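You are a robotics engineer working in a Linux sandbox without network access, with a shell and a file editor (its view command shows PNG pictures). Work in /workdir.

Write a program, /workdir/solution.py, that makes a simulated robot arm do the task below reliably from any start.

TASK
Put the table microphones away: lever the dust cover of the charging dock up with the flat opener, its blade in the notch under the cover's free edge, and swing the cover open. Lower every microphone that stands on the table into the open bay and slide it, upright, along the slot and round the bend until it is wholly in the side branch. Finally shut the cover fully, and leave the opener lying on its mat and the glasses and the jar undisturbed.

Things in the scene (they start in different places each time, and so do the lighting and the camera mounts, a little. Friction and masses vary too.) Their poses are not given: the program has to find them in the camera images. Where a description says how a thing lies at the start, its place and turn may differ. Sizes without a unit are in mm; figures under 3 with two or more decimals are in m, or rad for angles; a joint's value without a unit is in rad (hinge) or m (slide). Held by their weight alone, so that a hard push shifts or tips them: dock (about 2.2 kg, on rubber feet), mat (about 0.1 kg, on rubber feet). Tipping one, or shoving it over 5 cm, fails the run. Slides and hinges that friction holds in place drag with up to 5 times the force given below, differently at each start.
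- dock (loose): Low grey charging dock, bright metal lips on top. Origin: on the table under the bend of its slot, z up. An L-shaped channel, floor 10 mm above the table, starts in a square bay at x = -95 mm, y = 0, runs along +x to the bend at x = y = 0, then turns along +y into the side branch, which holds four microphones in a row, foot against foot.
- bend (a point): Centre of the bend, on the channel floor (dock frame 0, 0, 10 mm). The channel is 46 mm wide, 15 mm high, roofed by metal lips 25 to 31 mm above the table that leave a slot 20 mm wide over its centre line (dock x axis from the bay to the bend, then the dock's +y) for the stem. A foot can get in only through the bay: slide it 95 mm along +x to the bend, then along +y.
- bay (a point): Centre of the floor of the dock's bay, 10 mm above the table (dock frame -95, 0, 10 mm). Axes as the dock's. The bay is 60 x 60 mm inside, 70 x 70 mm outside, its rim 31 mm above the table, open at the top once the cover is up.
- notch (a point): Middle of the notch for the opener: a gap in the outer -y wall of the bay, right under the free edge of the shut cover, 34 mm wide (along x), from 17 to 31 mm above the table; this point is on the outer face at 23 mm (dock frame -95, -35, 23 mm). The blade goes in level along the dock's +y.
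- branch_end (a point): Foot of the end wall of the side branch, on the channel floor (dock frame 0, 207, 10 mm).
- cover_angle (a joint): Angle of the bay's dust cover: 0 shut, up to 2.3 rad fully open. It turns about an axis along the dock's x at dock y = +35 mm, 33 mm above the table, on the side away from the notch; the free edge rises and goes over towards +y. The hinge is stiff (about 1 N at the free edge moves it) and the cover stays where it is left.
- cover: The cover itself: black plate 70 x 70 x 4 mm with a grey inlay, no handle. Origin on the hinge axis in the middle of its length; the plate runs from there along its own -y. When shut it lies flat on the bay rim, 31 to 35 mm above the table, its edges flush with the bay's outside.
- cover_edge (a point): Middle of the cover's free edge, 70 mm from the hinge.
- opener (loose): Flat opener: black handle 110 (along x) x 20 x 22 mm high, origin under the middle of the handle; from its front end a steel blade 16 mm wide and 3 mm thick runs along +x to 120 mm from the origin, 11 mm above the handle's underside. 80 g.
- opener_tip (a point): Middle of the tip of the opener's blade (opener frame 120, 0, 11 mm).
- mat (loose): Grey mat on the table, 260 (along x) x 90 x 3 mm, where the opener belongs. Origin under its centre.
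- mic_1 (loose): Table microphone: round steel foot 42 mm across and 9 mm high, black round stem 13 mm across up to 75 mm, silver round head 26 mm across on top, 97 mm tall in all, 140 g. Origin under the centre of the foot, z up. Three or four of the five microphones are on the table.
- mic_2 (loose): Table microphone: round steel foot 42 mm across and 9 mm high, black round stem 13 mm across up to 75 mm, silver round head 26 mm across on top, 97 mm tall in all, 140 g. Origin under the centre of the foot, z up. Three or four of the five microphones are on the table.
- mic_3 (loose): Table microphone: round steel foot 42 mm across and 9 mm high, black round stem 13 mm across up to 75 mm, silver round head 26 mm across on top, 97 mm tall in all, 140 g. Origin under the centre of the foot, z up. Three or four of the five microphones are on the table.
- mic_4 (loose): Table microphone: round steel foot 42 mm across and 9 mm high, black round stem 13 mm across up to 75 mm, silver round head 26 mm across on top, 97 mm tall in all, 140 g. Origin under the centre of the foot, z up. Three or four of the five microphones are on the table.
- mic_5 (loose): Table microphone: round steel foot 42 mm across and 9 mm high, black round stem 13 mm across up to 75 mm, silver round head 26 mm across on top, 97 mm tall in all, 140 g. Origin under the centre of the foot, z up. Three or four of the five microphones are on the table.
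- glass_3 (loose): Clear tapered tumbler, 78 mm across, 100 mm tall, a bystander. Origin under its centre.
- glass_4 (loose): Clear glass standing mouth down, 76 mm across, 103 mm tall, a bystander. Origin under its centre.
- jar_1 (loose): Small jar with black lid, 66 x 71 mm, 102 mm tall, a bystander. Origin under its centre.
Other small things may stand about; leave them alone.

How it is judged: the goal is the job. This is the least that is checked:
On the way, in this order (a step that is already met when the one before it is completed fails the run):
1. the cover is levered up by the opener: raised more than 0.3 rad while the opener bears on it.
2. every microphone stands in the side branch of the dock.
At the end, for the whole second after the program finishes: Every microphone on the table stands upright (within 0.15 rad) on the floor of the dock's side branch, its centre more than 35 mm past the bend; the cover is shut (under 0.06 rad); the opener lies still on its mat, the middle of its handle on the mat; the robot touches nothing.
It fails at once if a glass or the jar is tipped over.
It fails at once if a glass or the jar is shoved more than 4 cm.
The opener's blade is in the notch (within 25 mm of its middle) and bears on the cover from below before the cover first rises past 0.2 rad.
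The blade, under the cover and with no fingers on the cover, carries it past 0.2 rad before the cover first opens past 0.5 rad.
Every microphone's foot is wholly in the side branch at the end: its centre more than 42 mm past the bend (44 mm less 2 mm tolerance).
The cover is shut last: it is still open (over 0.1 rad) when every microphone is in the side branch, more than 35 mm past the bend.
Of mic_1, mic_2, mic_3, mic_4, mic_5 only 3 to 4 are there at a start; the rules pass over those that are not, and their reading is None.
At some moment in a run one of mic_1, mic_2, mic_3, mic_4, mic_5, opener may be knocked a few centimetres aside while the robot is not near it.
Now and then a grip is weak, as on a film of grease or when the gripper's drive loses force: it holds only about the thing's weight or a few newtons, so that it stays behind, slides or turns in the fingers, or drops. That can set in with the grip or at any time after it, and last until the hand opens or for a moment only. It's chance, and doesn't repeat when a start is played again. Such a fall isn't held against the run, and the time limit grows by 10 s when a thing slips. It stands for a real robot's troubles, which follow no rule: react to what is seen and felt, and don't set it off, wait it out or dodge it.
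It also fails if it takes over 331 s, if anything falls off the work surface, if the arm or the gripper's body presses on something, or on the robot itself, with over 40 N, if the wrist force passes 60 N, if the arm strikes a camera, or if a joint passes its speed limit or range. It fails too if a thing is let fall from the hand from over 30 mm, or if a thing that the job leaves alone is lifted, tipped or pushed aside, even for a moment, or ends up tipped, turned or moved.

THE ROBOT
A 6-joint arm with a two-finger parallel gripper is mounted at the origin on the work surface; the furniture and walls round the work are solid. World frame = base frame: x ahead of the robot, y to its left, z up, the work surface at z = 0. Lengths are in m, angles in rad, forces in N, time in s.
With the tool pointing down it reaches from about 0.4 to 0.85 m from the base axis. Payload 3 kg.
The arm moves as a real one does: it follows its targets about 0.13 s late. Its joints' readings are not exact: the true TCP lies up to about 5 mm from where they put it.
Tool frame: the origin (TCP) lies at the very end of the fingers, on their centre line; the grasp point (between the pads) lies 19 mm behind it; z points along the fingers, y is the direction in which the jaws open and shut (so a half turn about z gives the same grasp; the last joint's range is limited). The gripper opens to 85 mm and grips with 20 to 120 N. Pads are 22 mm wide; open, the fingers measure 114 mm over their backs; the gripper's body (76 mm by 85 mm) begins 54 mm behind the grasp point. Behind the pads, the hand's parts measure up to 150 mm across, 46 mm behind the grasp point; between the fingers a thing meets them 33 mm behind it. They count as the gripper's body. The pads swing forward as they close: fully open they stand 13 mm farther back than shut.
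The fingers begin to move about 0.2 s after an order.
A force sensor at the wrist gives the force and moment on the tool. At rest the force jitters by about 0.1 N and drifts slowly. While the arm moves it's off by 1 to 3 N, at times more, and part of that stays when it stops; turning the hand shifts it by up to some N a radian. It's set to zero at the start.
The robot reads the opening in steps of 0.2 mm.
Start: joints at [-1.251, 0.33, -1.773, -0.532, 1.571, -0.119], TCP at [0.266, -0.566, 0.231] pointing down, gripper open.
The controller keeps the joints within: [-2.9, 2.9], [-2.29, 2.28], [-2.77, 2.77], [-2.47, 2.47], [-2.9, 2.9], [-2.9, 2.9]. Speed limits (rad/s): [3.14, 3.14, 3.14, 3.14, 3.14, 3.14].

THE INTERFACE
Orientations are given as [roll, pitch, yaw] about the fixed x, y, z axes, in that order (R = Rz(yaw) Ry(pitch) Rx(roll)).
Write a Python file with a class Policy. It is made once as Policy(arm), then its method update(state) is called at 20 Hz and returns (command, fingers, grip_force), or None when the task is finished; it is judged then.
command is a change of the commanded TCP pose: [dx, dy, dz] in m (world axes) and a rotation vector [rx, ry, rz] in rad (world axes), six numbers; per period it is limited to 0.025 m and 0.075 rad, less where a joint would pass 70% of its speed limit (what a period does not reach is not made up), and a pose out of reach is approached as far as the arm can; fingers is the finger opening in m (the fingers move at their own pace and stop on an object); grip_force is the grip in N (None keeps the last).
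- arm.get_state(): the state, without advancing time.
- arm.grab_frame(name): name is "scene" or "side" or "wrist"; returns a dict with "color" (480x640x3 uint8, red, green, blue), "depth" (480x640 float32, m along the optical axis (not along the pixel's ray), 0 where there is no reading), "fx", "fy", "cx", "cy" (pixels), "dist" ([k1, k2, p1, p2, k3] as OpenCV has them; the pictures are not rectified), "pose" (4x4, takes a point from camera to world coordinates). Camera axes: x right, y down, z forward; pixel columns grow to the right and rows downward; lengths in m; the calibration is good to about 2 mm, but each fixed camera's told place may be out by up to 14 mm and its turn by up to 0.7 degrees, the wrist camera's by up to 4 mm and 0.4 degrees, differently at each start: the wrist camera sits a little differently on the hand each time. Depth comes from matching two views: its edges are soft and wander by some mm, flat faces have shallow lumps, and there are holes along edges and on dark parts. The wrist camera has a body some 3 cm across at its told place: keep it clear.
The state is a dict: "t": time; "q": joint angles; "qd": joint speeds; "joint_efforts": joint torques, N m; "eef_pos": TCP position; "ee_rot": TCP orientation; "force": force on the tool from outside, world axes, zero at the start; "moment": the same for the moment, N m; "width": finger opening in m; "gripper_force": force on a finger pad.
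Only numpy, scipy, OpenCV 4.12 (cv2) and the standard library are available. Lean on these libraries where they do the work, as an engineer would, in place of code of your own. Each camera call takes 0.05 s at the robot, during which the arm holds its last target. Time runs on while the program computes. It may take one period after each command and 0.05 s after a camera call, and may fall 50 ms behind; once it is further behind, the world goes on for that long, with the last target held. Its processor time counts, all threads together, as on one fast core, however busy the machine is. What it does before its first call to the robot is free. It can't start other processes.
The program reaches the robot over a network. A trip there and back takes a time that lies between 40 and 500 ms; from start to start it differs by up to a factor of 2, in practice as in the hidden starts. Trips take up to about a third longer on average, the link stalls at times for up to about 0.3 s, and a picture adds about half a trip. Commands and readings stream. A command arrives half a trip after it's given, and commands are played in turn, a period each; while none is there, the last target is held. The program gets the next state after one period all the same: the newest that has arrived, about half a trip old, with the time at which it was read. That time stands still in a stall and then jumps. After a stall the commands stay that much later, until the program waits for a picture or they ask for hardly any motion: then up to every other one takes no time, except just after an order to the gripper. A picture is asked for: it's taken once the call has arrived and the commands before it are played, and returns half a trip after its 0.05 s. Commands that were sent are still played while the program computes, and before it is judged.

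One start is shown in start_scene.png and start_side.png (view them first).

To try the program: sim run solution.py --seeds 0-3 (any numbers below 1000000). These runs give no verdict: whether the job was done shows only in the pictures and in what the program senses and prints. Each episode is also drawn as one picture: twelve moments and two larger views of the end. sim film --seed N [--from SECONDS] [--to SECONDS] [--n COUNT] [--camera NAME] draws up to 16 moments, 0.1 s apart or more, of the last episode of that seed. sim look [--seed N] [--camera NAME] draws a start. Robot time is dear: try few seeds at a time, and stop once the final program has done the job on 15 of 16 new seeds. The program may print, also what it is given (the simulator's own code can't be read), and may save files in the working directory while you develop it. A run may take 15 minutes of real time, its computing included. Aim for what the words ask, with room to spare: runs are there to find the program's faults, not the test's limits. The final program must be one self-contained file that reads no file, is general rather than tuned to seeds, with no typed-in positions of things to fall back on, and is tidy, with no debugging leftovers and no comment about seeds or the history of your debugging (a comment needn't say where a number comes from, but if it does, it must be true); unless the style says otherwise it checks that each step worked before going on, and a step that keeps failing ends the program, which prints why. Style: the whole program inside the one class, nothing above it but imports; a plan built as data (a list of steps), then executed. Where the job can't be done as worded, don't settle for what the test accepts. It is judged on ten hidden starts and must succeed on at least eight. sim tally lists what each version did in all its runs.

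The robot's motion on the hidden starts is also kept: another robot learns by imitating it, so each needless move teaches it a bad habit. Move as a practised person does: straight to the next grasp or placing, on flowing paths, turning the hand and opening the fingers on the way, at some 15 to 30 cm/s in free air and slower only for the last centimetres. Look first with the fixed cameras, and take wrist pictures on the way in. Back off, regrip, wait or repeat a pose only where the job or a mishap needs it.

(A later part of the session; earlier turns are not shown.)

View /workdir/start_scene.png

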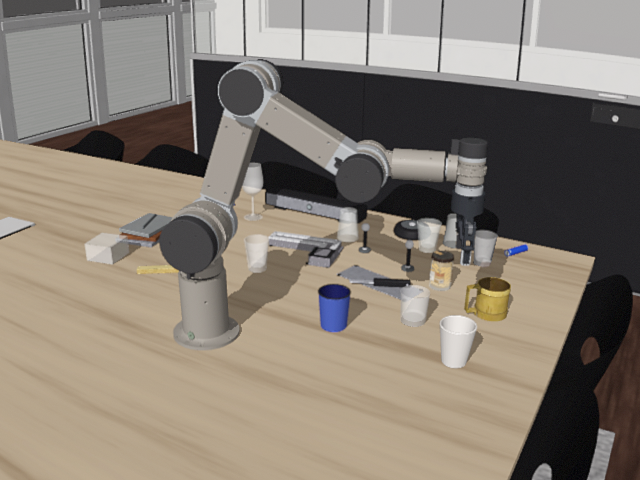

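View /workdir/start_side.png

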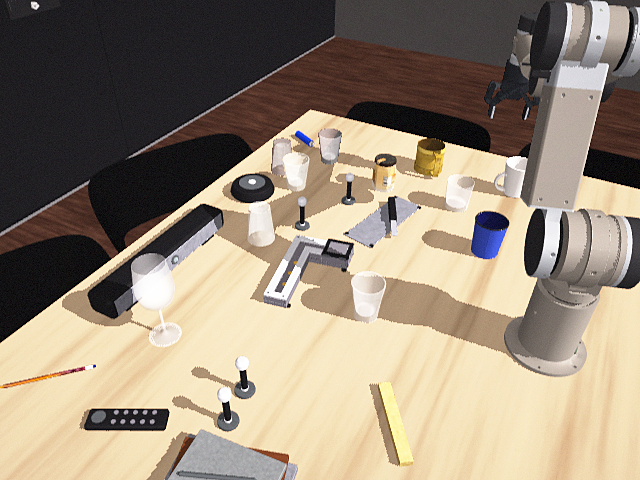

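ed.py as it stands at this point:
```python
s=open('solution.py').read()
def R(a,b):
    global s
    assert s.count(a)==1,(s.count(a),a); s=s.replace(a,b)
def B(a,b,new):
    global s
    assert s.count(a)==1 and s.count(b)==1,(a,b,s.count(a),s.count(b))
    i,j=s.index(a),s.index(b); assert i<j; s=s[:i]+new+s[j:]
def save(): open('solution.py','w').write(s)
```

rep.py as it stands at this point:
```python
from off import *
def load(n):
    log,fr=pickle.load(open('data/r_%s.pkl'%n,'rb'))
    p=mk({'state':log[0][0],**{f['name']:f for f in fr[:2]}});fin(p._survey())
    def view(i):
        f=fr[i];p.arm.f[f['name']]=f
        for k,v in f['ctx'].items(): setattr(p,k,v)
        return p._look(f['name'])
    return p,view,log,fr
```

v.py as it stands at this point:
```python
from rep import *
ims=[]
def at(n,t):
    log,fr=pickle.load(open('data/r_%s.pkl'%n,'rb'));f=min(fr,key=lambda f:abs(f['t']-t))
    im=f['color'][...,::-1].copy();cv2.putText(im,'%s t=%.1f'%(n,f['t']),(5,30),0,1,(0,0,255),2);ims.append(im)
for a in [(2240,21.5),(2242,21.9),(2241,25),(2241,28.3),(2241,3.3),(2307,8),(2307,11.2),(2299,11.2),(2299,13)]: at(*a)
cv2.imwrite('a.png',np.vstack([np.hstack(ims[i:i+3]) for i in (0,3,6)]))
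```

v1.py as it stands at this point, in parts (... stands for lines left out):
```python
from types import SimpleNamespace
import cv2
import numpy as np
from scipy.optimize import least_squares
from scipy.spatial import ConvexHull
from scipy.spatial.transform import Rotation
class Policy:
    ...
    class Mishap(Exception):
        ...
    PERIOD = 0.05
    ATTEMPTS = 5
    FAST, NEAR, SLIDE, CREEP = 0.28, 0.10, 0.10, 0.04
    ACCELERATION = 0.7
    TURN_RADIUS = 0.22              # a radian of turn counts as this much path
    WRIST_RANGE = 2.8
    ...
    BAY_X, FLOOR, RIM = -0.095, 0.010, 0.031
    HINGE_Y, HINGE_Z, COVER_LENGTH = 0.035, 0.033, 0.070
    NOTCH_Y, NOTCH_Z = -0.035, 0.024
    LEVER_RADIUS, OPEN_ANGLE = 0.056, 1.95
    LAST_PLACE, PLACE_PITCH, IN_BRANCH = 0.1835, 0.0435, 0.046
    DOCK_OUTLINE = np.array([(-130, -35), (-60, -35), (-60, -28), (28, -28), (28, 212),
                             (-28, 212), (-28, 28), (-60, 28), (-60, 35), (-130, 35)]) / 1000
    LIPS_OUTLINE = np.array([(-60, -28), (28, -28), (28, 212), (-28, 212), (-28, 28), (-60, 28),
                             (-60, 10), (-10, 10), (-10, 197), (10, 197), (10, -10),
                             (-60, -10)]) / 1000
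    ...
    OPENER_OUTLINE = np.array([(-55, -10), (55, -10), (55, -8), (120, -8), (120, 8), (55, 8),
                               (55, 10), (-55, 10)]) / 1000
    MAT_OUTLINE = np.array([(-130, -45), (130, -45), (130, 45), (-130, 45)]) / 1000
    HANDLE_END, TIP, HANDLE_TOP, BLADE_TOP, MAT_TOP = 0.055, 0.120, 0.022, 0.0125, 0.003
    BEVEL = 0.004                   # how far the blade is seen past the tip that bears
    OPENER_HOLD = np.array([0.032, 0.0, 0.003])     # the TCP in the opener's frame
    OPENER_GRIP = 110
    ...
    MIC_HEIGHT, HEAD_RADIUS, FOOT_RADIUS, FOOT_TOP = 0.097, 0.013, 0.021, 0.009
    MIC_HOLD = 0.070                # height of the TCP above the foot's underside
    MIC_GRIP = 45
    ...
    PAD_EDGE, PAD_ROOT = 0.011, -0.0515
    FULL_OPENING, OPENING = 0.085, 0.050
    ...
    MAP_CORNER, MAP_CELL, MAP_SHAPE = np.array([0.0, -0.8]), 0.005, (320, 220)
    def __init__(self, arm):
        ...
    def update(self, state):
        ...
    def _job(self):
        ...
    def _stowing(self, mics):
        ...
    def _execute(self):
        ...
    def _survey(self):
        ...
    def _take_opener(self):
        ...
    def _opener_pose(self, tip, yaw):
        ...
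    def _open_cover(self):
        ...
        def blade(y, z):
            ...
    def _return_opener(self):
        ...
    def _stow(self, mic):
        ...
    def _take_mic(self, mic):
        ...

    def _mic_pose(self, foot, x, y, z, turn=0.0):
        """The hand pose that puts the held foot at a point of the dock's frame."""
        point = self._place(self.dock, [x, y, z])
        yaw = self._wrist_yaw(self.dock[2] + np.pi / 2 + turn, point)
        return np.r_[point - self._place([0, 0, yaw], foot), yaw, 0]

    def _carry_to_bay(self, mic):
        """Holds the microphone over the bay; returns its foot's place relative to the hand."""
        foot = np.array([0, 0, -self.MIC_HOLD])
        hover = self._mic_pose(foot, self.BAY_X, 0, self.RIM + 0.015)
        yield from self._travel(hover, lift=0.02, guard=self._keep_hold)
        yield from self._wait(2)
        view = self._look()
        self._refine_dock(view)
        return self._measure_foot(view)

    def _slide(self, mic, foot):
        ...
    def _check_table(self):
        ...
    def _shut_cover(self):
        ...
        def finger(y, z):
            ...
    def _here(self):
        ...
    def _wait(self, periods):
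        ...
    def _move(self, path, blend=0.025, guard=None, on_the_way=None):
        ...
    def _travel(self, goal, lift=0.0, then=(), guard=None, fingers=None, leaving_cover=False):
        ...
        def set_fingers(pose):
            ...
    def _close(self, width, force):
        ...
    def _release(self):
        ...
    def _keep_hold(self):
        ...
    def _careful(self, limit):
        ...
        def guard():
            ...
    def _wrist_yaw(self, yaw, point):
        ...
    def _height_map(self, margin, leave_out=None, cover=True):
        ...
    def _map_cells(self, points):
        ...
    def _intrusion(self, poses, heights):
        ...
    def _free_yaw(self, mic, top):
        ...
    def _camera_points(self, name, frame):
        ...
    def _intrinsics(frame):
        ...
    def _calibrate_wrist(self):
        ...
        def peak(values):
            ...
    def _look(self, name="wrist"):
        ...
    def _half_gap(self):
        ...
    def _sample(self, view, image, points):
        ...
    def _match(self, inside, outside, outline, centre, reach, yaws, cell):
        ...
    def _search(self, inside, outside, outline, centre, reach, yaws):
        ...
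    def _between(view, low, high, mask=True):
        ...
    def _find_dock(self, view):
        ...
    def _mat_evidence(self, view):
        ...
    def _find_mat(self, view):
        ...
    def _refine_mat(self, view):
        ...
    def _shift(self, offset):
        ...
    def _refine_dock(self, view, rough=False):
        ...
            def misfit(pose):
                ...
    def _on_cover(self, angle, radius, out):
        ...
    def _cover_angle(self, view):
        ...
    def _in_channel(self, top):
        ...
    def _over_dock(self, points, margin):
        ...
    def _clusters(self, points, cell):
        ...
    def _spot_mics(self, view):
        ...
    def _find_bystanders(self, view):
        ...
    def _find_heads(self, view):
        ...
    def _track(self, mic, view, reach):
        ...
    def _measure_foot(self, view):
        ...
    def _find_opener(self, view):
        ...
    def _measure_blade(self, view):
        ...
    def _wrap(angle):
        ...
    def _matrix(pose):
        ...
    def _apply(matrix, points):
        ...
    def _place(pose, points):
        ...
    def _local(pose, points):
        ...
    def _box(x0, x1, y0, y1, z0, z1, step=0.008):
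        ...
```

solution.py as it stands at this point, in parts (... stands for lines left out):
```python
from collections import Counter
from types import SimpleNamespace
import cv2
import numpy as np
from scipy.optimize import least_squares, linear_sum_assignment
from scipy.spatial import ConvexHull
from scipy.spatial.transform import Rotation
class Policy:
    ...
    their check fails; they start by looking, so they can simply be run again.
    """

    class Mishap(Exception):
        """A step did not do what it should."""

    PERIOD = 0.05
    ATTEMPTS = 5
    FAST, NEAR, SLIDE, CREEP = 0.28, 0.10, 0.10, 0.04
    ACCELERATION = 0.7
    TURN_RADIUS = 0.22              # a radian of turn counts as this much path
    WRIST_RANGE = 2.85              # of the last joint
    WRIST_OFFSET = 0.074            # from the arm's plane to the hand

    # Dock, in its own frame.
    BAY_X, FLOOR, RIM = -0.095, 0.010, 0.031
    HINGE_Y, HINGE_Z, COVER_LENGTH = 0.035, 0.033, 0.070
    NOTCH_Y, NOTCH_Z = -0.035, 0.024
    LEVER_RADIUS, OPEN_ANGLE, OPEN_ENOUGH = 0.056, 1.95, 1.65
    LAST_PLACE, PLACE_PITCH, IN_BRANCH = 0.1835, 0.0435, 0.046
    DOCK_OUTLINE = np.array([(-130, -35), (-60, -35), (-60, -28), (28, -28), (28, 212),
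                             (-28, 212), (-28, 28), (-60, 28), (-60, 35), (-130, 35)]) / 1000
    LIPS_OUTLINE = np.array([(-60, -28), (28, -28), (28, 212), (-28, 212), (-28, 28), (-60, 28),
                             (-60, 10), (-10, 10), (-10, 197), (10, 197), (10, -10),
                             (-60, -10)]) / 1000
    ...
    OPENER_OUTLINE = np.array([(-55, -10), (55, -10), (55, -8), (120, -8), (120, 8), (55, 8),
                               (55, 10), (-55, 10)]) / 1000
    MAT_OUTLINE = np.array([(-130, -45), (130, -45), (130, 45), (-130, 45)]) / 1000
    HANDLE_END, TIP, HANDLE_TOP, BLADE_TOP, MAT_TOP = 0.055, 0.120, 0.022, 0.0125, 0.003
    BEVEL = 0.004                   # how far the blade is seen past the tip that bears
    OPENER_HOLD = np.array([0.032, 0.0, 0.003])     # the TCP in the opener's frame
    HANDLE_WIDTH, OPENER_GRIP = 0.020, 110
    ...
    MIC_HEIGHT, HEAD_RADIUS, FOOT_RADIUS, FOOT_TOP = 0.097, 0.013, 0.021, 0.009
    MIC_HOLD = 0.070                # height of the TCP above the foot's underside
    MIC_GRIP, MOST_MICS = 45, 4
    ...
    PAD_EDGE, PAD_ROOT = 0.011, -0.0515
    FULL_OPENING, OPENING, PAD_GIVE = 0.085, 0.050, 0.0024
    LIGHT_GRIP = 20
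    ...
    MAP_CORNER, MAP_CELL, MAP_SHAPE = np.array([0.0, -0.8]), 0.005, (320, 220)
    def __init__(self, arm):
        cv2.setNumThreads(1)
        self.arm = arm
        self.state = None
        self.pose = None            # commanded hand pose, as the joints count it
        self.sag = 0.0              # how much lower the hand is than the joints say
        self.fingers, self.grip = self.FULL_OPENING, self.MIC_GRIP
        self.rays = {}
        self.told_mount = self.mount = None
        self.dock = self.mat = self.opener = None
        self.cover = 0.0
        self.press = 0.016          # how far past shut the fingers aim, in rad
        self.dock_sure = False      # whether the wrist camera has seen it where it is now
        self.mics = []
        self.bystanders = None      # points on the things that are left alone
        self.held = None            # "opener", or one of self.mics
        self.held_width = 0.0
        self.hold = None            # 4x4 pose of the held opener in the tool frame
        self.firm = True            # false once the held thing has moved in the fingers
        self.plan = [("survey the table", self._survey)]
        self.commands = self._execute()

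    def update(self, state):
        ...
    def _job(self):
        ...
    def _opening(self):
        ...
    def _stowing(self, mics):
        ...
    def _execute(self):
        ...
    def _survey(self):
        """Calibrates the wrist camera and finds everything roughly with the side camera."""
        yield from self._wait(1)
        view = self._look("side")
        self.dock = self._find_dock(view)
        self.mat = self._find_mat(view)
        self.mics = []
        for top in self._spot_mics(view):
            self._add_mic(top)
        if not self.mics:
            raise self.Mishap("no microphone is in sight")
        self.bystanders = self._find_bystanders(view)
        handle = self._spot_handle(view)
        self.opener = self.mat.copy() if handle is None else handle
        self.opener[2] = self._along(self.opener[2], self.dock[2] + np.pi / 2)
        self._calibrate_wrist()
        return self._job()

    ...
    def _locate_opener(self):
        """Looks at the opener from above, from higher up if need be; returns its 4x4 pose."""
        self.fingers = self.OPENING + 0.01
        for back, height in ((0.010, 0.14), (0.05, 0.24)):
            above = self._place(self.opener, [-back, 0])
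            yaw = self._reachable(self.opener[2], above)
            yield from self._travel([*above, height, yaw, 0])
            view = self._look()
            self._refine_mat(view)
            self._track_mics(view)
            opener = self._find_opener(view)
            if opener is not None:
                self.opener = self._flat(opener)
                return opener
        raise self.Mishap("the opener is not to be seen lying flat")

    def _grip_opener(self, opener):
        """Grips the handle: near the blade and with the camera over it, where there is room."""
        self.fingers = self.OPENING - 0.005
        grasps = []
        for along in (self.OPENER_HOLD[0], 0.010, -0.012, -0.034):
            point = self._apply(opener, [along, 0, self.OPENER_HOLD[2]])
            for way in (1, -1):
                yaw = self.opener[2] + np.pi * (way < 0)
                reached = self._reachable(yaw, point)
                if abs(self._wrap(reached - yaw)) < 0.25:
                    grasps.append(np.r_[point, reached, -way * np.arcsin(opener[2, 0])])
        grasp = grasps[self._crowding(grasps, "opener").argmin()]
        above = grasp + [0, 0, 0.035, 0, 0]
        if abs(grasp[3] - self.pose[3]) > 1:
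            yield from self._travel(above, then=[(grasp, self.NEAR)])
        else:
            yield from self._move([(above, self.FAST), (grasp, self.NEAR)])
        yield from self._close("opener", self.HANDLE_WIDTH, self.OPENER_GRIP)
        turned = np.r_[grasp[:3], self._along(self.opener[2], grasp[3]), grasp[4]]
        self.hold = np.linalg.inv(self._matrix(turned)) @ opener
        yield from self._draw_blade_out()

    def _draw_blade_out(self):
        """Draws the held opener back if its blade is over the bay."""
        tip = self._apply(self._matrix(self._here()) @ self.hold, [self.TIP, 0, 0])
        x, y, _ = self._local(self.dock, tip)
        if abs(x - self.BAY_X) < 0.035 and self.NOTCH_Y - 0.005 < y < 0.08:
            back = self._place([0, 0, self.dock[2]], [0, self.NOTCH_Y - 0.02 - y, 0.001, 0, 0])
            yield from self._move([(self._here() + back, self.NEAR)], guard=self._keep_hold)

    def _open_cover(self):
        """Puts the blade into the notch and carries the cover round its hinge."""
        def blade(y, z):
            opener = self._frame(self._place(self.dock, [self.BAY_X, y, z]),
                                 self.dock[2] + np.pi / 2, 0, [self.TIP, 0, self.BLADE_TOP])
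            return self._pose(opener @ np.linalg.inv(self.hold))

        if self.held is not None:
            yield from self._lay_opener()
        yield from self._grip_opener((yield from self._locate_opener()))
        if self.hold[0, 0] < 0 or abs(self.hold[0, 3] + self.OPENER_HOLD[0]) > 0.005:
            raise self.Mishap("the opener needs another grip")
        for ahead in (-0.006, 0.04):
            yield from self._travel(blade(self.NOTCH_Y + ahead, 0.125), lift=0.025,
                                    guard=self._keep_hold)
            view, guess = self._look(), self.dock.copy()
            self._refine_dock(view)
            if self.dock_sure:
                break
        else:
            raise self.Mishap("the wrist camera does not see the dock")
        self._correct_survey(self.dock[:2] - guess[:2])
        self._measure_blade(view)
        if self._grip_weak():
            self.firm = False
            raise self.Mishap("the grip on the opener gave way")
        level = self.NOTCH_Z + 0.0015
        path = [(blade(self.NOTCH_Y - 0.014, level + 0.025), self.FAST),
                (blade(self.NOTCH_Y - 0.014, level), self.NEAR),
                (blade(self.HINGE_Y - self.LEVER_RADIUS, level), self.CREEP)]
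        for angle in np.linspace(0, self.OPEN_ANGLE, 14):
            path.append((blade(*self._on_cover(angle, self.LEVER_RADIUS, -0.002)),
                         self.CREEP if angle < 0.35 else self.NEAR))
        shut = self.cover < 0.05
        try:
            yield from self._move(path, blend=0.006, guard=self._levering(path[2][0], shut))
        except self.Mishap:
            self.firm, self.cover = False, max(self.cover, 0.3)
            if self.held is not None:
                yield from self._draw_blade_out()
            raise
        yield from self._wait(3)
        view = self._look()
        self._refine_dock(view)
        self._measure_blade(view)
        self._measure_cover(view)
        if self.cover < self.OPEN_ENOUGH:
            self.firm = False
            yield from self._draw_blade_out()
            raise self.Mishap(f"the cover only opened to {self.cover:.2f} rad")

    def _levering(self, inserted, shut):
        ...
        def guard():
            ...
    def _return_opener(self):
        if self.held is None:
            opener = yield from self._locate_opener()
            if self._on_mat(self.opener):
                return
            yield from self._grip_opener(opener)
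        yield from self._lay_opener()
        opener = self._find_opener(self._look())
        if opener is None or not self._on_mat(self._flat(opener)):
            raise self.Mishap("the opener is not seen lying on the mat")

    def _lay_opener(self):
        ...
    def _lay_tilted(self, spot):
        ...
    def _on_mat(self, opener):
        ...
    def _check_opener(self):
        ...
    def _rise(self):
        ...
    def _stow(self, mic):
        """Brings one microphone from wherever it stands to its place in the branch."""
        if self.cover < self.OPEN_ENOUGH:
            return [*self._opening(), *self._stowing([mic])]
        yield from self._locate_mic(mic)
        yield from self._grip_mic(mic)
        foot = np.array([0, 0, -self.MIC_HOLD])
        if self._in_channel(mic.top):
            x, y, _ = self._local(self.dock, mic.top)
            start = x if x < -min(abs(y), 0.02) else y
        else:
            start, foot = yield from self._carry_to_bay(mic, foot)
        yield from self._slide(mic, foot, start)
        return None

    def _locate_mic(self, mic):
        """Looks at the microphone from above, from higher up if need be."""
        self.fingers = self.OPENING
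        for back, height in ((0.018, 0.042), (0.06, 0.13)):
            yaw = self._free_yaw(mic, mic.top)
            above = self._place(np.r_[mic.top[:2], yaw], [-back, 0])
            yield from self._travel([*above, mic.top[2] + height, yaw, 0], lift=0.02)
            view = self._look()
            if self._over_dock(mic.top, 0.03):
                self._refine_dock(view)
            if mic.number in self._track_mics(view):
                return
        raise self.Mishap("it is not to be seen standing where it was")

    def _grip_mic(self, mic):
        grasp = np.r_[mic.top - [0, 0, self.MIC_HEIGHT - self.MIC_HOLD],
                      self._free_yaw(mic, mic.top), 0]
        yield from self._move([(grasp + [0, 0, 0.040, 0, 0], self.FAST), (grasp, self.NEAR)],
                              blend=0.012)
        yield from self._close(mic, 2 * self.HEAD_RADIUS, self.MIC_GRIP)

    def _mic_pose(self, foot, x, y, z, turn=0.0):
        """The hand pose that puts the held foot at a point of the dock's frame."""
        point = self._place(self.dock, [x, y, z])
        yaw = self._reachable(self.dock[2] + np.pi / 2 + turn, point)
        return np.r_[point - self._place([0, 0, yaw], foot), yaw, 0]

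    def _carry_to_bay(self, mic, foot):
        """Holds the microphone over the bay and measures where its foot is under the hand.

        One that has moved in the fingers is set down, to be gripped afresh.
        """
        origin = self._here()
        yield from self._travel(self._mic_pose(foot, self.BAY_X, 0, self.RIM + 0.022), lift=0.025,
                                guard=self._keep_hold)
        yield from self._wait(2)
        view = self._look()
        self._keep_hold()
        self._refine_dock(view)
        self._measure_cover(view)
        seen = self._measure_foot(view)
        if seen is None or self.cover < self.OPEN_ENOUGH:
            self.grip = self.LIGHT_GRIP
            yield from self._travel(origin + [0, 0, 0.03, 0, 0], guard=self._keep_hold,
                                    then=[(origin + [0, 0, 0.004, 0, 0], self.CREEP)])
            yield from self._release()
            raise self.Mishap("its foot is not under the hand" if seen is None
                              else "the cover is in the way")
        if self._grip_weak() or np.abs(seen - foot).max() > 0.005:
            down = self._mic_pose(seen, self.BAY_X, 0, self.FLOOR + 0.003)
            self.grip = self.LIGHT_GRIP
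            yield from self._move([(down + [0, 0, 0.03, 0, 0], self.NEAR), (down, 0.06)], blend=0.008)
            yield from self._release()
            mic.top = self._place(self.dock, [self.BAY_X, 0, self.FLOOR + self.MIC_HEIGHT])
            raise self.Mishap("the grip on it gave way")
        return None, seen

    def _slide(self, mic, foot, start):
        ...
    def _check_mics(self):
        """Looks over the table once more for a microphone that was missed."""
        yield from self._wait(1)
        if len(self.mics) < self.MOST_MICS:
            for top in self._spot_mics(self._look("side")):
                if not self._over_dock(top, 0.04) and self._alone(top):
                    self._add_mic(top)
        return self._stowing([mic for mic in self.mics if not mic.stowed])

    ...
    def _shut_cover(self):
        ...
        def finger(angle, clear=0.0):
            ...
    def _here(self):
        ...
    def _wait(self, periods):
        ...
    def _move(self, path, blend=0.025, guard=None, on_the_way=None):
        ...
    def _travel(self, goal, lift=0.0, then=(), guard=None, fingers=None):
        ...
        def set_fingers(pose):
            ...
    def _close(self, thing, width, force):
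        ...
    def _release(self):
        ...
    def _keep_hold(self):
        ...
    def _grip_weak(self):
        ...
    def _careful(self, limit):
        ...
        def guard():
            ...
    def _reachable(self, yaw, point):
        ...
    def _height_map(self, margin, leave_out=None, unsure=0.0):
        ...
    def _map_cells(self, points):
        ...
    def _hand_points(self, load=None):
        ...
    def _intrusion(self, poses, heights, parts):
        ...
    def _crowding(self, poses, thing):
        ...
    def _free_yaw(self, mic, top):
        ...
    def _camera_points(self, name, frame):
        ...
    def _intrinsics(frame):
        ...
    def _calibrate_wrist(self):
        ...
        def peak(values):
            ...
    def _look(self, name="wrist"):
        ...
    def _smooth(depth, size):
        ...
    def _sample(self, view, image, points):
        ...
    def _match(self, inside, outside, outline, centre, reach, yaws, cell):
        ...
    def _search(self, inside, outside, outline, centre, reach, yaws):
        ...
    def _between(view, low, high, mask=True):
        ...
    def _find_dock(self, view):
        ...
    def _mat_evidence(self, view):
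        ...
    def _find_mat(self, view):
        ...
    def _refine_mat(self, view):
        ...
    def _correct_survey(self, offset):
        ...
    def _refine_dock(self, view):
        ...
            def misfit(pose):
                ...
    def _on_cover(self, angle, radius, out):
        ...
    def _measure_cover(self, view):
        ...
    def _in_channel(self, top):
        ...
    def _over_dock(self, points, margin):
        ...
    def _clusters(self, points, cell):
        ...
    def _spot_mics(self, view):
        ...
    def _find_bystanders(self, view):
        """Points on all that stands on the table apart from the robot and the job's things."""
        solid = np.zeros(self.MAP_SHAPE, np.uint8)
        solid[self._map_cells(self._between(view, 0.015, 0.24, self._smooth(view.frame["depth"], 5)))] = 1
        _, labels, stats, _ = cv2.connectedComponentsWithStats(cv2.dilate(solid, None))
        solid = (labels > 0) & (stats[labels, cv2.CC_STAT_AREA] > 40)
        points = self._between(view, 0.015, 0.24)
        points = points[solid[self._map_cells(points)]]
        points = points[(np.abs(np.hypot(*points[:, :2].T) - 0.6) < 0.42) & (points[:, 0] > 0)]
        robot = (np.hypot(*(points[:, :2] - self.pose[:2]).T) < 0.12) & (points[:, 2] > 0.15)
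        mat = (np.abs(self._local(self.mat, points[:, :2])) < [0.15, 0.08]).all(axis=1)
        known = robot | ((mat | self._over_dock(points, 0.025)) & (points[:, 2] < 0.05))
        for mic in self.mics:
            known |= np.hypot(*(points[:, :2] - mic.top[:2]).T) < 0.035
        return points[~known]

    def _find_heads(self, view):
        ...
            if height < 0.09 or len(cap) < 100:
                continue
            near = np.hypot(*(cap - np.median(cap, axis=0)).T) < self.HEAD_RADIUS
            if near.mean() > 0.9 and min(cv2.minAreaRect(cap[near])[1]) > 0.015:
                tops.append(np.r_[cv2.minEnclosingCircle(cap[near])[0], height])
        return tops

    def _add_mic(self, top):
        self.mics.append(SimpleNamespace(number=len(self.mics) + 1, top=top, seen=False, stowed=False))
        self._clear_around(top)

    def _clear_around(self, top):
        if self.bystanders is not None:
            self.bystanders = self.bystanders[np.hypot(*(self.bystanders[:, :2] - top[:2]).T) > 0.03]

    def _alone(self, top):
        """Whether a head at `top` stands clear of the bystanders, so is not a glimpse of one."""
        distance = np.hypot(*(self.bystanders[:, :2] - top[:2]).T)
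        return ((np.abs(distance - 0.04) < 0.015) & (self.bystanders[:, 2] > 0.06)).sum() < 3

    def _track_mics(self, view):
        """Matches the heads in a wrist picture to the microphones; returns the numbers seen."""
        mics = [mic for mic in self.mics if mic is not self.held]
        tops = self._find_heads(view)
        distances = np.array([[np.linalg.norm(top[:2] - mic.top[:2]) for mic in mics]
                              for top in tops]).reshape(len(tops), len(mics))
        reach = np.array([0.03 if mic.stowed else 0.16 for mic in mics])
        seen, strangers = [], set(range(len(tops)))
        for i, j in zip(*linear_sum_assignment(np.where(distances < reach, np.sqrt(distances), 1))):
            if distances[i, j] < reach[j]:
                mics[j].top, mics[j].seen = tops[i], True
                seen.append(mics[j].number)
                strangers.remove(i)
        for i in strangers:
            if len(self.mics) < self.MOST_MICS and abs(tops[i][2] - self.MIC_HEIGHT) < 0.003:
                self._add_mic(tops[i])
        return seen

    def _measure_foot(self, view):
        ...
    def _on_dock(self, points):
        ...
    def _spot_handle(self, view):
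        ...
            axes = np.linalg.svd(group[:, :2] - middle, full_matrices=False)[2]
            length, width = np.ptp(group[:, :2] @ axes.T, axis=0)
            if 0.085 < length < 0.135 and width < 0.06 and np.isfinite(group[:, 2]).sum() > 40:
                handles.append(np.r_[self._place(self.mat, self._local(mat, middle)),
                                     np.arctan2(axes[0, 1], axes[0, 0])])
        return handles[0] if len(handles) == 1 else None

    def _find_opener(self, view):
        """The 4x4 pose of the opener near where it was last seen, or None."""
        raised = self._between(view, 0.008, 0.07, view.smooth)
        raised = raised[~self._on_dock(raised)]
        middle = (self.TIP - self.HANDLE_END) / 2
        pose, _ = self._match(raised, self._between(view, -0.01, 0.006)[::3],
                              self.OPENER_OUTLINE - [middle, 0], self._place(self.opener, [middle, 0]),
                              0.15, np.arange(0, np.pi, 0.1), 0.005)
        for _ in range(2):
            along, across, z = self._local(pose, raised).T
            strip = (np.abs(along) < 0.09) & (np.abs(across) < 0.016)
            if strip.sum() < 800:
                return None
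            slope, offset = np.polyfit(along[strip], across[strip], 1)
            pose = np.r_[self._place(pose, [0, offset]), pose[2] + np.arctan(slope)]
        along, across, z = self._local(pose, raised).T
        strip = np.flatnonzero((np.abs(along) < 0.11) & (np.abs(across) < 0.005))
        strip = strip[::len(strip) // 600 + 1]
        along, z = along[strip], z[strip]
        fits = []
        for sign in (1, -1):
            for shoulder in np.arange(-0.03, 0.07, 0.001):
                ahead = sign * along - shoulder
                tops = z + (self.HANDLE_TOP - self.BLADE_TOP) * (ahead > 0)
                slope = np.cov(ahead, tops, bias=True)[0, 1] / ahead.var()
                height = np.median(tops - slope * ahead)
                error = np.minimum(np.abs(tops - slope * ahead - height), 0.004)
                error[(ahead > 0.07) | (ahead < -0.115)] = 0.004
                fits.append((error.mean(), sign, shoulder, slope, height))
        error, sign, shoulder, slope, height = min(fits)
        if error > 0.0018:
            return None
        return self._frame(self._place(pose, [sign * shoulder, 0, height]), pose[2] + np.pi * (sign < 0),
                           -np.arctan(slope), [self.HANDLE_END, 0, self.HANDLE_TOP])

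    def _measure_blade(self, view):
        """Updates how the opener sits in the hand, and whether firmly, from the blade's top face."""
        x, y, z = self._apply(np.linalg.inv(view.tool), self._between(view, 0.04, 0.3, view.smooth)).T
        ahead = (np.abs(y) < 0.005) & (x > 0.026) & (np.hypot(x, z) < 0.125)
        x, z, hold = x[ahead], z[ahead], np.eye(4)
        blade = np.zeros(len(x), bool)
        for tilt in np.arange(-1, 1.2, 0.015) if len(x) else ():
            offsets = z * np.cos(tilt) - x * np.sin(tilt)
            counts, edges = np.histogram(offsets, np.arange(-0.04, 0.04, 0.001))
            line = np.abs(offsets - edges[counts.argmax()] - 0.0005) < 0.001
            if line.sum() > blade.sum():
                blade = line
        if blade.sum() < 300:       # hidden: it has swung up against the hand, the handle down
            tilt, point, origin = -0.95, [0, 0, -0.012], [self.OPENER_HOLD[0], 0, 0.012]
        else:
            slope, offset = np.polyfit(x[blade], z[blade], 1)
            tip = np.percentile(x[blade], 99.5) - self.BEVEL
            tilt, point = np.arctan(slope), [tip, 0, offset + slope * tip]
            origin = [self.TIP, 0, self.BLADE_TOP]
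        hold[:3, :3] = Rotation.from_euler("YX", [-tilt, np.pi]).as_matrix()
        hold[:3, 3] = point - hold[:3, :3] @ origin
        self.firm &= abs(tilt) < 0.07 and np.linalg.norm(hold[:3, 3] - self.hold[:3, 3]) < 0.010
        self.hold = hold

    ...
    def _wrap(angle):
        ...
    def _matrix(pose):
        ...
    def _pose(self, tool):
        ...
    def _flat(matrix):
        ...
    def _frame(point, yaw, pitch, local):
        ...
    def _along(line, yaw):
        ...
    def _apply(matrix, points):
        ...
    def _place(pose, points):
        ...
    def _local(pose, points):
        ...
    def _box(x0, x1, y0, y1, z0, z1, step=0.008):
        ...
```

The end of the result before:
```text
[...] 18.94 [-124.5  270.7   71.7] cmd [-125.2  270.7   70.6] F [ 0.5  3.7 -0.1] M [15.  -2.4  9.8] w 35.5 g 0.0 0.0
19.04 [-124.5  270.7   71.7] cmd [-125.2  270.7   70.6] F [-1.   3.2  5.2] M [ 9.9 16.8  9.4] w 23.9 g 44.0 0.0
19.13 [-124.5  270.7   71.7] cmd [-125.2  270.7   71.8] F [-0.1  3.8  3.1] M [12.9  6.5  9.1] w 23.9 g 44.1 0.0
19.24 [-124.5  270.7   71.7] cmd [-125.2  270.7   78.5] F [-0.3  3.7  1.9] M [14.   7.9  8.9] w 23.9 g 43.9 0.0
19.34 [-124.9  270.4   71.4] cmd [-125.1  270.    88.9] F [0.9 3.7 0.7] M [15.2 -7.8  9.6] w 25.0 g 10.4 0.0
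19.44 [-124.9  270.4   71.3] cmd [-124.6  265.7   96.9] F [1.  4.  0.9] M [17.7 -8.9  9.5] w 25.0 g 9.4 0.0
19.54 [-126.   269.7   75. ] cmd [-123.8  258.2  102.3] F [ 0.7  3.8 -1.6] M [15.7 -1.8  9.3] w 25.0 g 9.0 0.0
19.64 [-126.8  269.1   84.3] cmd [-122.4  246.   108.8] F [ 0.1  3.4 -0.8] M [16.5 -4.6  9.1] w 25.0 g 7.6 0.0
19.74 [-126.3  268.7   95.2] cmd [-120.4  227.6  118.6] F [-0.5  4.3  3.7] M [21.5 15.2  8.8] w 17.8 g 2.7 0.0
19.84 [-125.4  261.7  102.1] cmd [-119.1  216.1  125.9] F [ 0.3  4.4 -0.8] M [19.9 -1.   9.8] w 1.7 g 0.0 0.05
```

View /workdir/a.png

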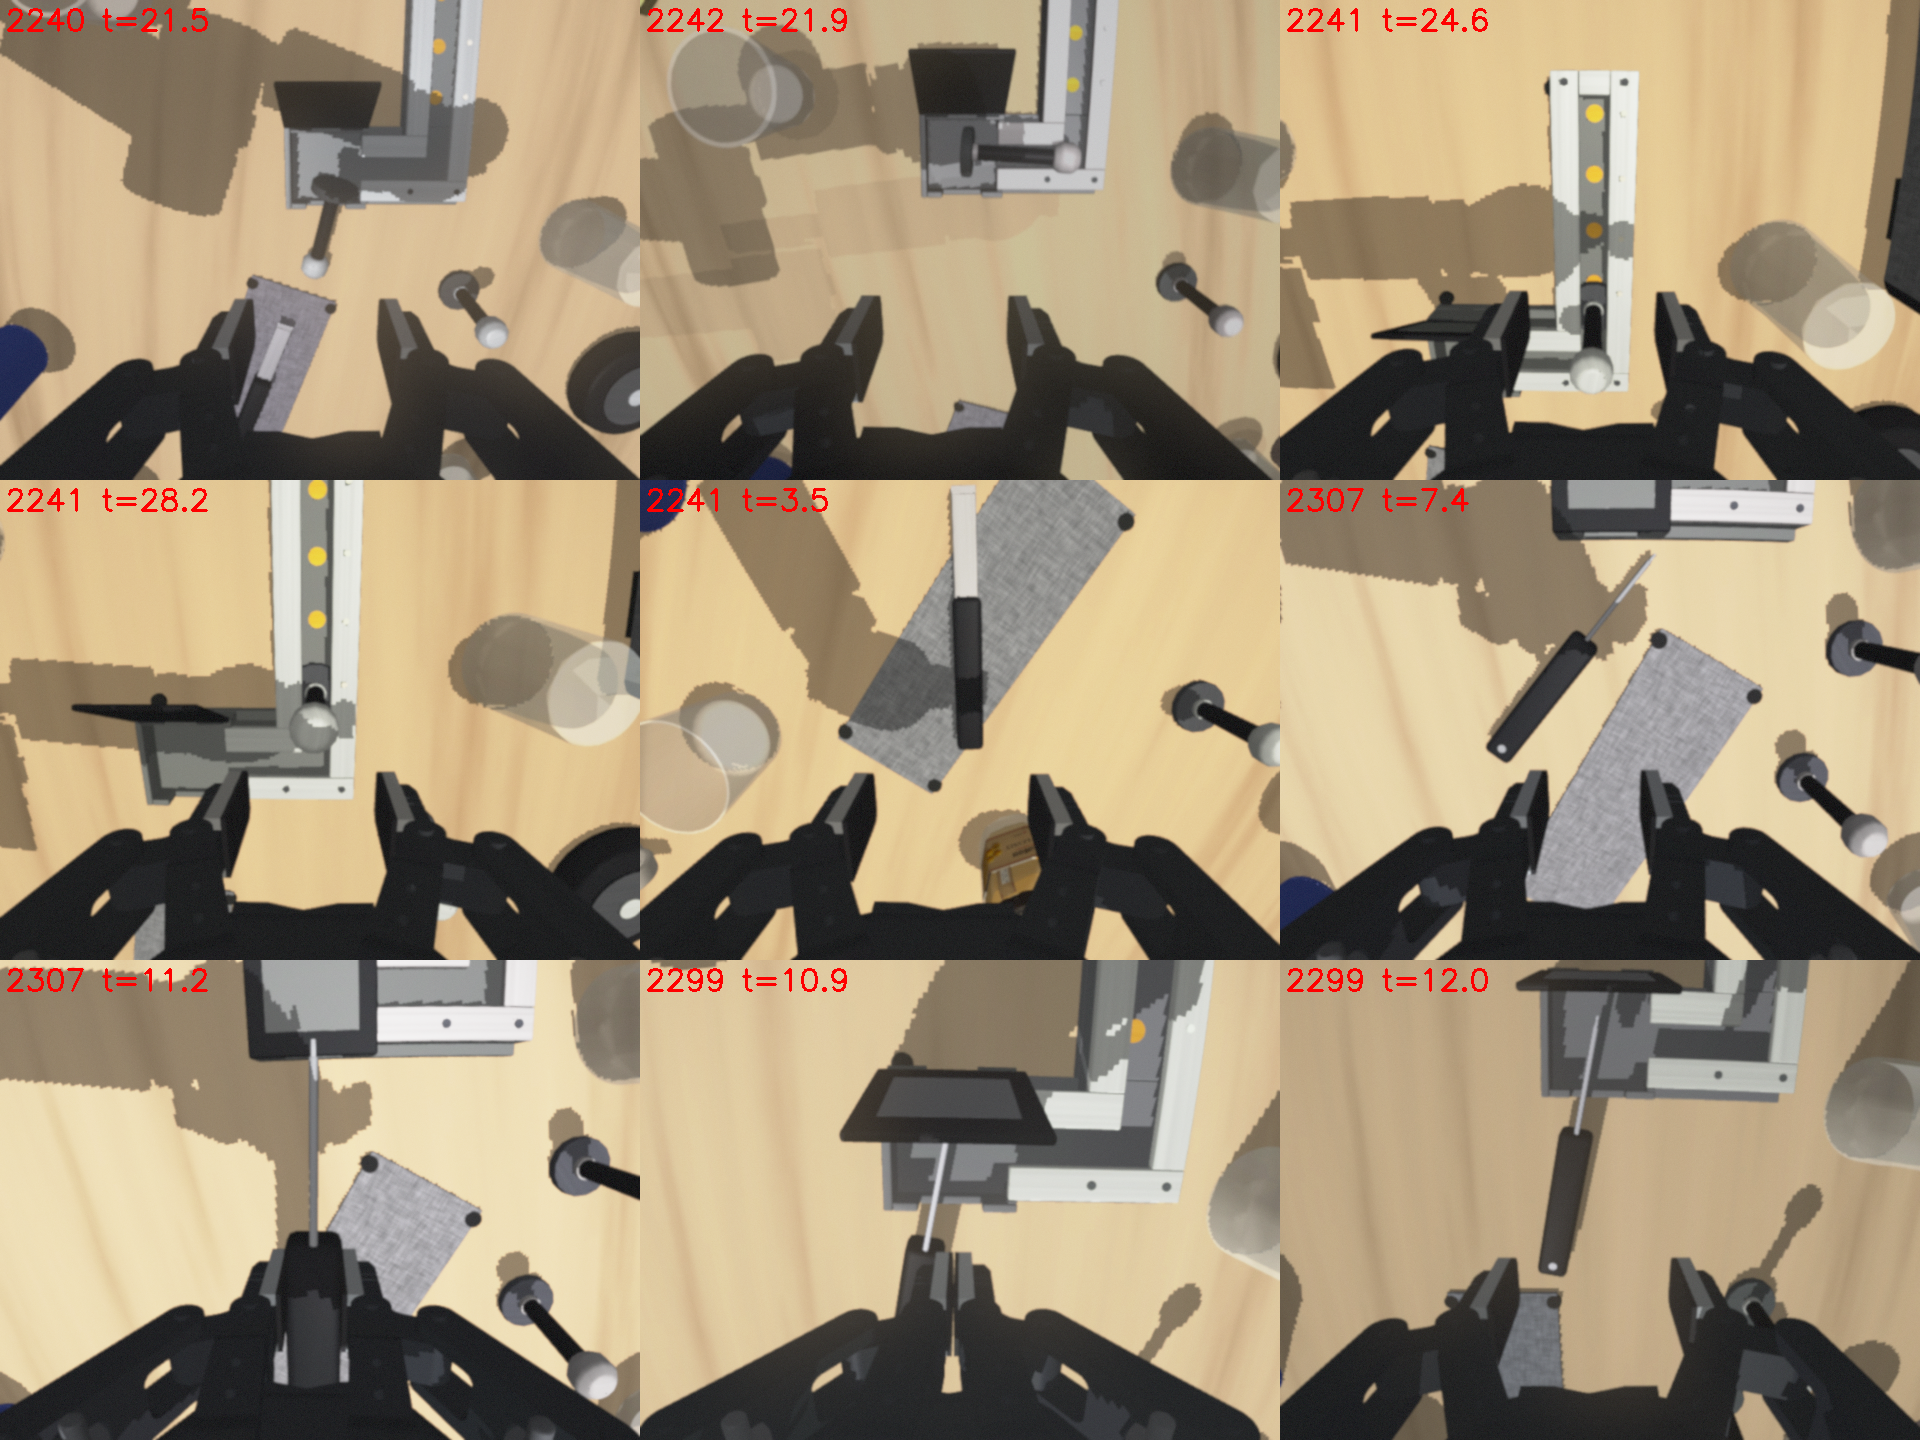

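```bash
cd /workdir; python3 - <<'E'
from ed import *
R("    ATTEMPTS = 5\n","    ATTEMPTS = 6\n")
R("""        self.hold = None  ""","""        self.on_side = False        # whether the opener lies with its blade on edge
        self.hold = None  """)
B("    def _find_opener(self","    def _measure_blade(",'''    def _find_opener(self, view):
        """The 4x4 pose of the opener near where it was last seen, or None; notes a blade on edge."""
        raised, faint = (points[~self._on_dock(points)] for points in
                         (self._between(view, 0.008, 0.07, view.smooth), self._between(view, 0.006, 0.07)))
        middle = (self.TIP - self.HANDLE_END) / 2
        line, _ = self._match(raised, self._between(view, -0.01, 0.006)[::3],
                              self.OPENER_OUTLINE - [middle, 0], self._place(self.opener, [middle, 0]),
                              0.15, np.arange(0, np.pi, 0.1), 0.005)
        for _ in range(2):
            along, across, _ = self._local(line, raised).T
            strip = (np.abs(along) < 0.09) & (np.abs(across) < 0.016)
            if strip.sum() < 800:
                return None
            slope, offset = np.polyfit(along[strip], across[strip], 1)
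            line = np.r_[self._place(line, [0, offset]), line[2] + np.arctan(slope)]
        along, across, z = self._local(line, raised).T
        flanks = np.flatnonzero((np.abs(along) < 0.12) & (np.abs(np.abs(across) - 0.0048) < 0.0015))
        flanks = flanks[::len(flanks) // 600 + 1]
        if len(flanks) < 100:
            return None
        along, z = along[flanks], z[flanks]

        # Beside its centre line a flat opener steps down from the handle to the blade.
        fits = []
        for sign in (1, -1):
            for shoulder in np.arange(-0.03, 0.07, 0.001):
                ahead = sign * along - shoulder
                tops = z + (self.HANDLE_TOP - self.BLADE_TOP) * (ahead > 0)
                slope = np.cov(ahead, tops, bias=True)[0, 1] / ahead.var()
                height = np.median(tops - slope * ahead)
                error = np.minimum(np.abs(tops - slope * ahead - height), 0.004)
                error[(ahead > 0.07) | (ahead < -0.115)] = 0.004
                if 0.1 < (ahead > 0).mean() < 0.8:
                    fits.append((error.mean(), sign, shoulder, slope, height))
        error, sign, shoulder, slope, height = min(fits, default=(1, 1, 0, 0, 0))

        # On its side only the handle shows there, and the blade is a faint line beyond one end.
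        first, last = np.percentile(along, [2, 98])
        plain = np.polyfit(along, z, 1)
        plain_error = np.minimum(np.abs(z - np.polyval(plain, along)), 0.004).mean()
        self.on_side = plain_error < error and 0.085 < last - first < 0.118
        if self.on_side:
            along, across, _ = self._local(line, faint).T
            along = along[np.abs(across) < 0.005] - (first + last) / 2
            sign = 1 if np.sign(along[np.abs(np.abs(along) - 0.095) < 0.025]).sum() >= 0 else -1
            shoulder = sign * (first + last) / 2 + self.HANDLE_END
            error, slope, height = plain_error, sign * plain[0], np.polyval(plain, sign * shoulder)
        if error > 0.0015:
            return None
        top = self.HANDLE_WIDTH if self.on_side else self.HANDLE_TOP
        return self._frame(self._place(line, [sign * shoulder, 0, height]), line[2] + np.pi * (sign < 0),
                           -np.arctan(slope), [self.HANDLE_END, 0, top])

''')
R("""            self._track_mics(view)
            opener = self._find_opener(view)""","""            self._track_mics(view)
            if self.dock_sure:
                self._measure_cover(view)
            opener = self._find_opener(view)""")
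R('"the opener is not to be seen lying flat"','"the opener is not to be seen"')
R("""yield from self._close("opener", self.HANDLE_WIDTH, self.OPENER_GRIP)""","""width = self.HANDLE_TOP if self.on_side else self.HANDLE_WIDTH
        yield from self._close("opener", width, self.OPENER_GRIP)""")
R("self.NOTCH_Y - 0.02 - y, 0.001, 0, 0]","self.NOTCH_Y - 0.02 - y, 0.004, 0, 0]")
R("""        yield from self._grip_opener((yield from self._locate_opener()))
        if self.hold""","""        opener = yield from self._locate_opener()
        if self.cover >= self.OPEN_ENOUGH:
            return
        if self.on_side:
            yield from self._roll_opener(opener)
            raise self.Mishap("the opener lay on its side")
        yield from self._grip_opener(opener)
        if self.hold""")
R("""    def _open_cover(self):""",'''    def _roll_opener(self, opener):
        """Rolls an opener that lies on its side over, on the mat, with the shut fingertips."""
        if not self._on_mat(self.opener):
            yield from self._grip_opener(opener)
            yield from self._lay_opener()
        strokes = []
        for side in (1, -1):
            push = np.r_[self._place(self.opener, [0.01, 0]), self.opener[2] + side * np.pi / 2]
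            yaw = self._reachable(self._along(push[2], self.pose[3] - 0.5), push[:2])
            reach = self.PAD_EDGE + self.HANDLE_TOP / 2
            strokes.append([np.r_[self._place(push, [way - reach, 0, self.MAT_TOP + height]), yaw, 0]
                            for way, height in ((-0.008, 0.04), (-0.008, 0.013), (0, 0.013),
                                                (0.014, 0.022), (0.028, 0.024), (0.028, 0.05))])
        above, *stroke = strokes[self._crowding([poses[1] for poses in strokes], "opener").argmin()]
        yield from self._travel(above, fingers=0.0)
        yield from self._wait(4)
        yield from self._move([(pose, self.CREEP) for pose in stroke], blend=0.004)

    def _open_cover(self):''')
R("""        self._refine_dock(view)
        self._measure_blade(view)
        self._measure_cover(view)
        if self.cover < self.OPEN_ENOUGH:""","""        self._refine_dock(view)
        self._measure_cover(view)
        self._keep_hold()
        self._measure_blade(view)
        if self.cover < self.OPEN_ENOUGH:""")
R("self.firm &= abs(tilt) < 0.07 and np.linalg.norm(hold[:3, 3] - self.hold[:3, 3]) < 0.010","self.firm &= abs(tilt) < 0.13 and np.linalg.norm(hold[:3, 3] - self.hold[:3, 3]) < 0.012")
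R("""        foot = np.array([0, 0, -self.MIC_HOLD])
        if self._in_channel(mic.top):
            x, y, _ = self._local(self.dock, mic.top)
            start = x if x < -min(abs(y), 0.02) else y
        else:
            start, foot = yield from self._carry_to_bay(mic, foot)
        yield from self._slide(mic, foot, start)
        return None
""","""        if self._in_channel(mic.top):
            start, foot = yield from self._lift_in_channel(mic)
        else:
            start, foot = None, (yield from self._carry_to_bay(mic))
        yield from self._slide(mic, foot, start)
        return None

    def _lift_in_channel(self, mic):
        \"\"\"Lifts the foot off the channel's floor, on which it would jam.

        Returns how far past the bend it stands, and where it is under the hand.
        \"\"\"
        x, y, _ = self._local(self.dock, mic.top)
        height = self.state["eef_pos"][2] - self.sag
        raised = self._here()
        raised[2] = height + 0.003
        yield from self._move([(raised, self.CREEP)])
        yield from self._wait(5)
        return x if x < -min(abs(y), 0.02) else y, np.array([0, 0, self.FLOOR - height])
""")
R("def _carry_to_bay(self, mic, foot):","def _carry_to_bay(self, mic):")
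R("        origin = self._here()\n","        origin, foot = self._here(), np.array([0, 0, -self.MIC_HOLD])\n")
R("        return None, seen\n","        return seen\n")
R("""        yield from self._locate_mic(mic)
""","""        if not (yield from self._locate_mic(mic)):
            if not mic.seen and len(self.mics) == self.MOST_MICS:
                print(f"Microphone {mic.number} was a false sighting.")
                self.mics = [other for other in self.mics if other is not mic]
                return None
            raise self.Mishap("it is not to be seen standing; it may have fallen over")
""")
R('''"""Looks at the microphone from above, from higher up if need be."""''','''"""Looks for the microphone from above, from higher up if need be; True if it is seen."""''')
R("""            if mic.number in self._track_mics(view):
                return
        raise self.Mishap("it is not to be seen standing where it was")
""","""            if mic.number in self._track_mics(view):
                return True
        for top in self._spot_strays():
            mic.top = top
            raise self.Mishap("it stands somewhere else")
        return False

    def _spot_strays(self):
        \"\"\"Tops of microphones that the side camera sees where none is known to stand.\"\"\"
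        return [top for top in self._spot_mics(self._look("side")) if not self._over_dock(top, 0.04)
                and all(np.linalg.norm(top - mic.top) > 0.04 for mic in self.mics)]
""")
R("""            for top in self._spot_mics(self._look("side")):
                if not self._over_dock(top, 0.04) and self._alone(top):
                    self._add_mic(top)
""","""            for top in self._spot_strays()[:self.MOST_MICS - len(self.mics)]:
                self._add_mic(top)
""")
B("    def _add_mic(self","    def _track_mics(",'''    def _add_mic(self, top):
        number = max((mic.number for mic in self.mics), default=0) + 1
        self.mics.append(SimpleNamespace(number=number, top=top, seen=False, stowed=False))
        self.bystanders = self.bystanders[np.hypot(*(self.bystanders[:, :2] - top[:2]).T) > 0.035]

''')
R("""        self.mics = []
        for top in self._spot_mics(view):""","""        self.bystanders = self._find_bystanders(view)
        self.mics = []
        for top in self._spot_mics(view):""")
R("""            raise self.Mishap("no microphone is in sight")
        self.bystanders = self._find_bystanders(view)
""","""            raise self.Mishap("no microphone is in sight")
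""")
R("""        known = robot | ((mat | self._over_dock(points, 0.025)) & (points[:, 2] < 0.05))
        for mic in self.mics:
            known |= np.hypot(*(points[:, :2] - mic.top[:2]).T) < 0.035
        return points[~known]
""","""        return points[~(robot | ((mat | self._over_dock(points, 0.025)) & (points[:, 2] < 0.05)))]
""")
R("apart from the robot and the job's things.","apart from the robot, the dock and the opener.")
save()
w=open('wrap.txt').read().replace("hold=s.hold)","hold=s.hold,on_side=s.on_side)");open('wrap.txt','w').write(w)
E
cat > v.py <<'E'
from rep import *
for fn in sorted(glob.glob('data/r_2*'))+['data/r_1834.pkl','data/r_1831.pkl']:
    n=fn[7:11];p,view,log,fr=load(n);out=[]
    for i,f in enumerate(fr):
        c=f['ctx']
        if i>1 and f['name']=='wrist' and c['held'] is None and c['opener'] is not None and np.linalg.norm(c['pose'][:2]-c['opener'][:2])<.06 and (c['fingers']>.055 or c['pose'][2]<.02):
            o=p._find_opener(view(i))
            out.append(None if o is None else '%.0fs d%.0f y%.2f z%.1f p%.3f %s'%(f['t'],1000*np.linalg.norm(o[:2,3]-c['opener'][:2]),p._flat(o)[2],o[2,3]*1000,o[2,0],'SIDE' if p.on_side else ''))
    print(n,out)
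E
python3 v.py
```

```text
2015 ['4s d12 y1.74 z3.5 p-0.002 ', '12s d3 y1.05 z3.5 p-0.001 ']
2019 ['4s d10 y2.00 z3.6 p-0.001 ', '13s d3 y1.44 z3.5 p-0.001 ']
2020 ['3s d19 y1.64 z3.4 p-0.000 ', '13s d3 y1.07 z3.3 p-0.000 ', '52s d3 y1.14 z3.4 p-0.001 ', '55s d0 y1.08 z3.4 p-0.001 ']
2022 ['4s d15 y2.03 z3.5 p-0.003 ', '13s d3 y1.51 z3.4 p-0.001 ', '54s d5 y1.59 z0.0 p-0.001 ', '58s d1 y1.53 z3.5 p-0.002 ']
2060 ['4s d9 y2.04 z3.4 p-0.002 ', '13s d2 y1.46 z3.4 p-0.001 ', '51s d3 y1.47 z3.4 p-0.004 ']
2063 ['4s d21 y1.50 z3.4 p-0.002 ', '13s d2 y0.89 z3.5 p-0.000 ']
2076 ['3s d9 y1.50 z3.4 p-0.002 ', '13s d2 y0.86 z3.4 p-0.002 ']
2086 ['3s d12 y1.47 z3.4 p-0.001 ', '13s d2 y0.78 z3.4 p-0.001 ']
2240 ['4s d20 y1.87 z3.4 p-0.001 ', '13s d3 y1.33 z3.3 p0.001 ']
2241 ['4s d7 y1.91 z3.4 p-0.002 ', '12s d2 y1.30 z3.5 p-0.002 ']
2242 ['3s d5 y1.75 z3.3 p-0.001 ', '13s d2 y1.08 z3.2 p0.001 ']
2244 ['4s d21 y2.13 z3.5 p-0.001 ', '14s d3 y1.54 z3.4 p-0.000 ']
2283 ['4s d16 y1.91 z3.5 p-0.001 ', '12s d1 y1.25 z3.5 p-0.002 ', '22s d2 y1.25 z3.5 p0.000 ']
2291 ['4s d26 y1.82 z3.3 p-0.002 ', '17s d8 y1.23 z3.4 p-0.000 ', '26s d2 y1.22 z3.5 p-0.003 ']
2299 ['4s d21 y2.13 z3.4 p-0.000 ', '12s d29 y1.37 z4.1 p0.114 ', '18s d6 y1.55 z3.4 p-0.006 SIDE', '27s d2 y1.51 z1.3 p0.001 ']
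2307 ['4s d11 y1.52 z3.4 p-0.002 ', '7s d39 y0.71 z-0.0 p-0.002 SIDE', '15s d6 y0.88 z3.4 p-0.005 SIDE', '22s d6 y0.88 z3.4 p-0.004 SIDE']
1834 ['3s d13 y1.35 z3.4 p-0.000 ', '12s d3 y0.83 z3.6 p-0.002 ', '62s d7 y0.83 z2.2 p-0.001 ', '65s d1 y0.81 z3.5 p-0.001 ']
1831 ['3s d4 y1.53 z3.5 p-0.001 ', '12s d3 y0.93 z3.7 p-0.003 ', '49s d3 y1.00 z0.1 p-0.002 ', '53s d1 y0.93 z3.5 p-0.001 ']
```

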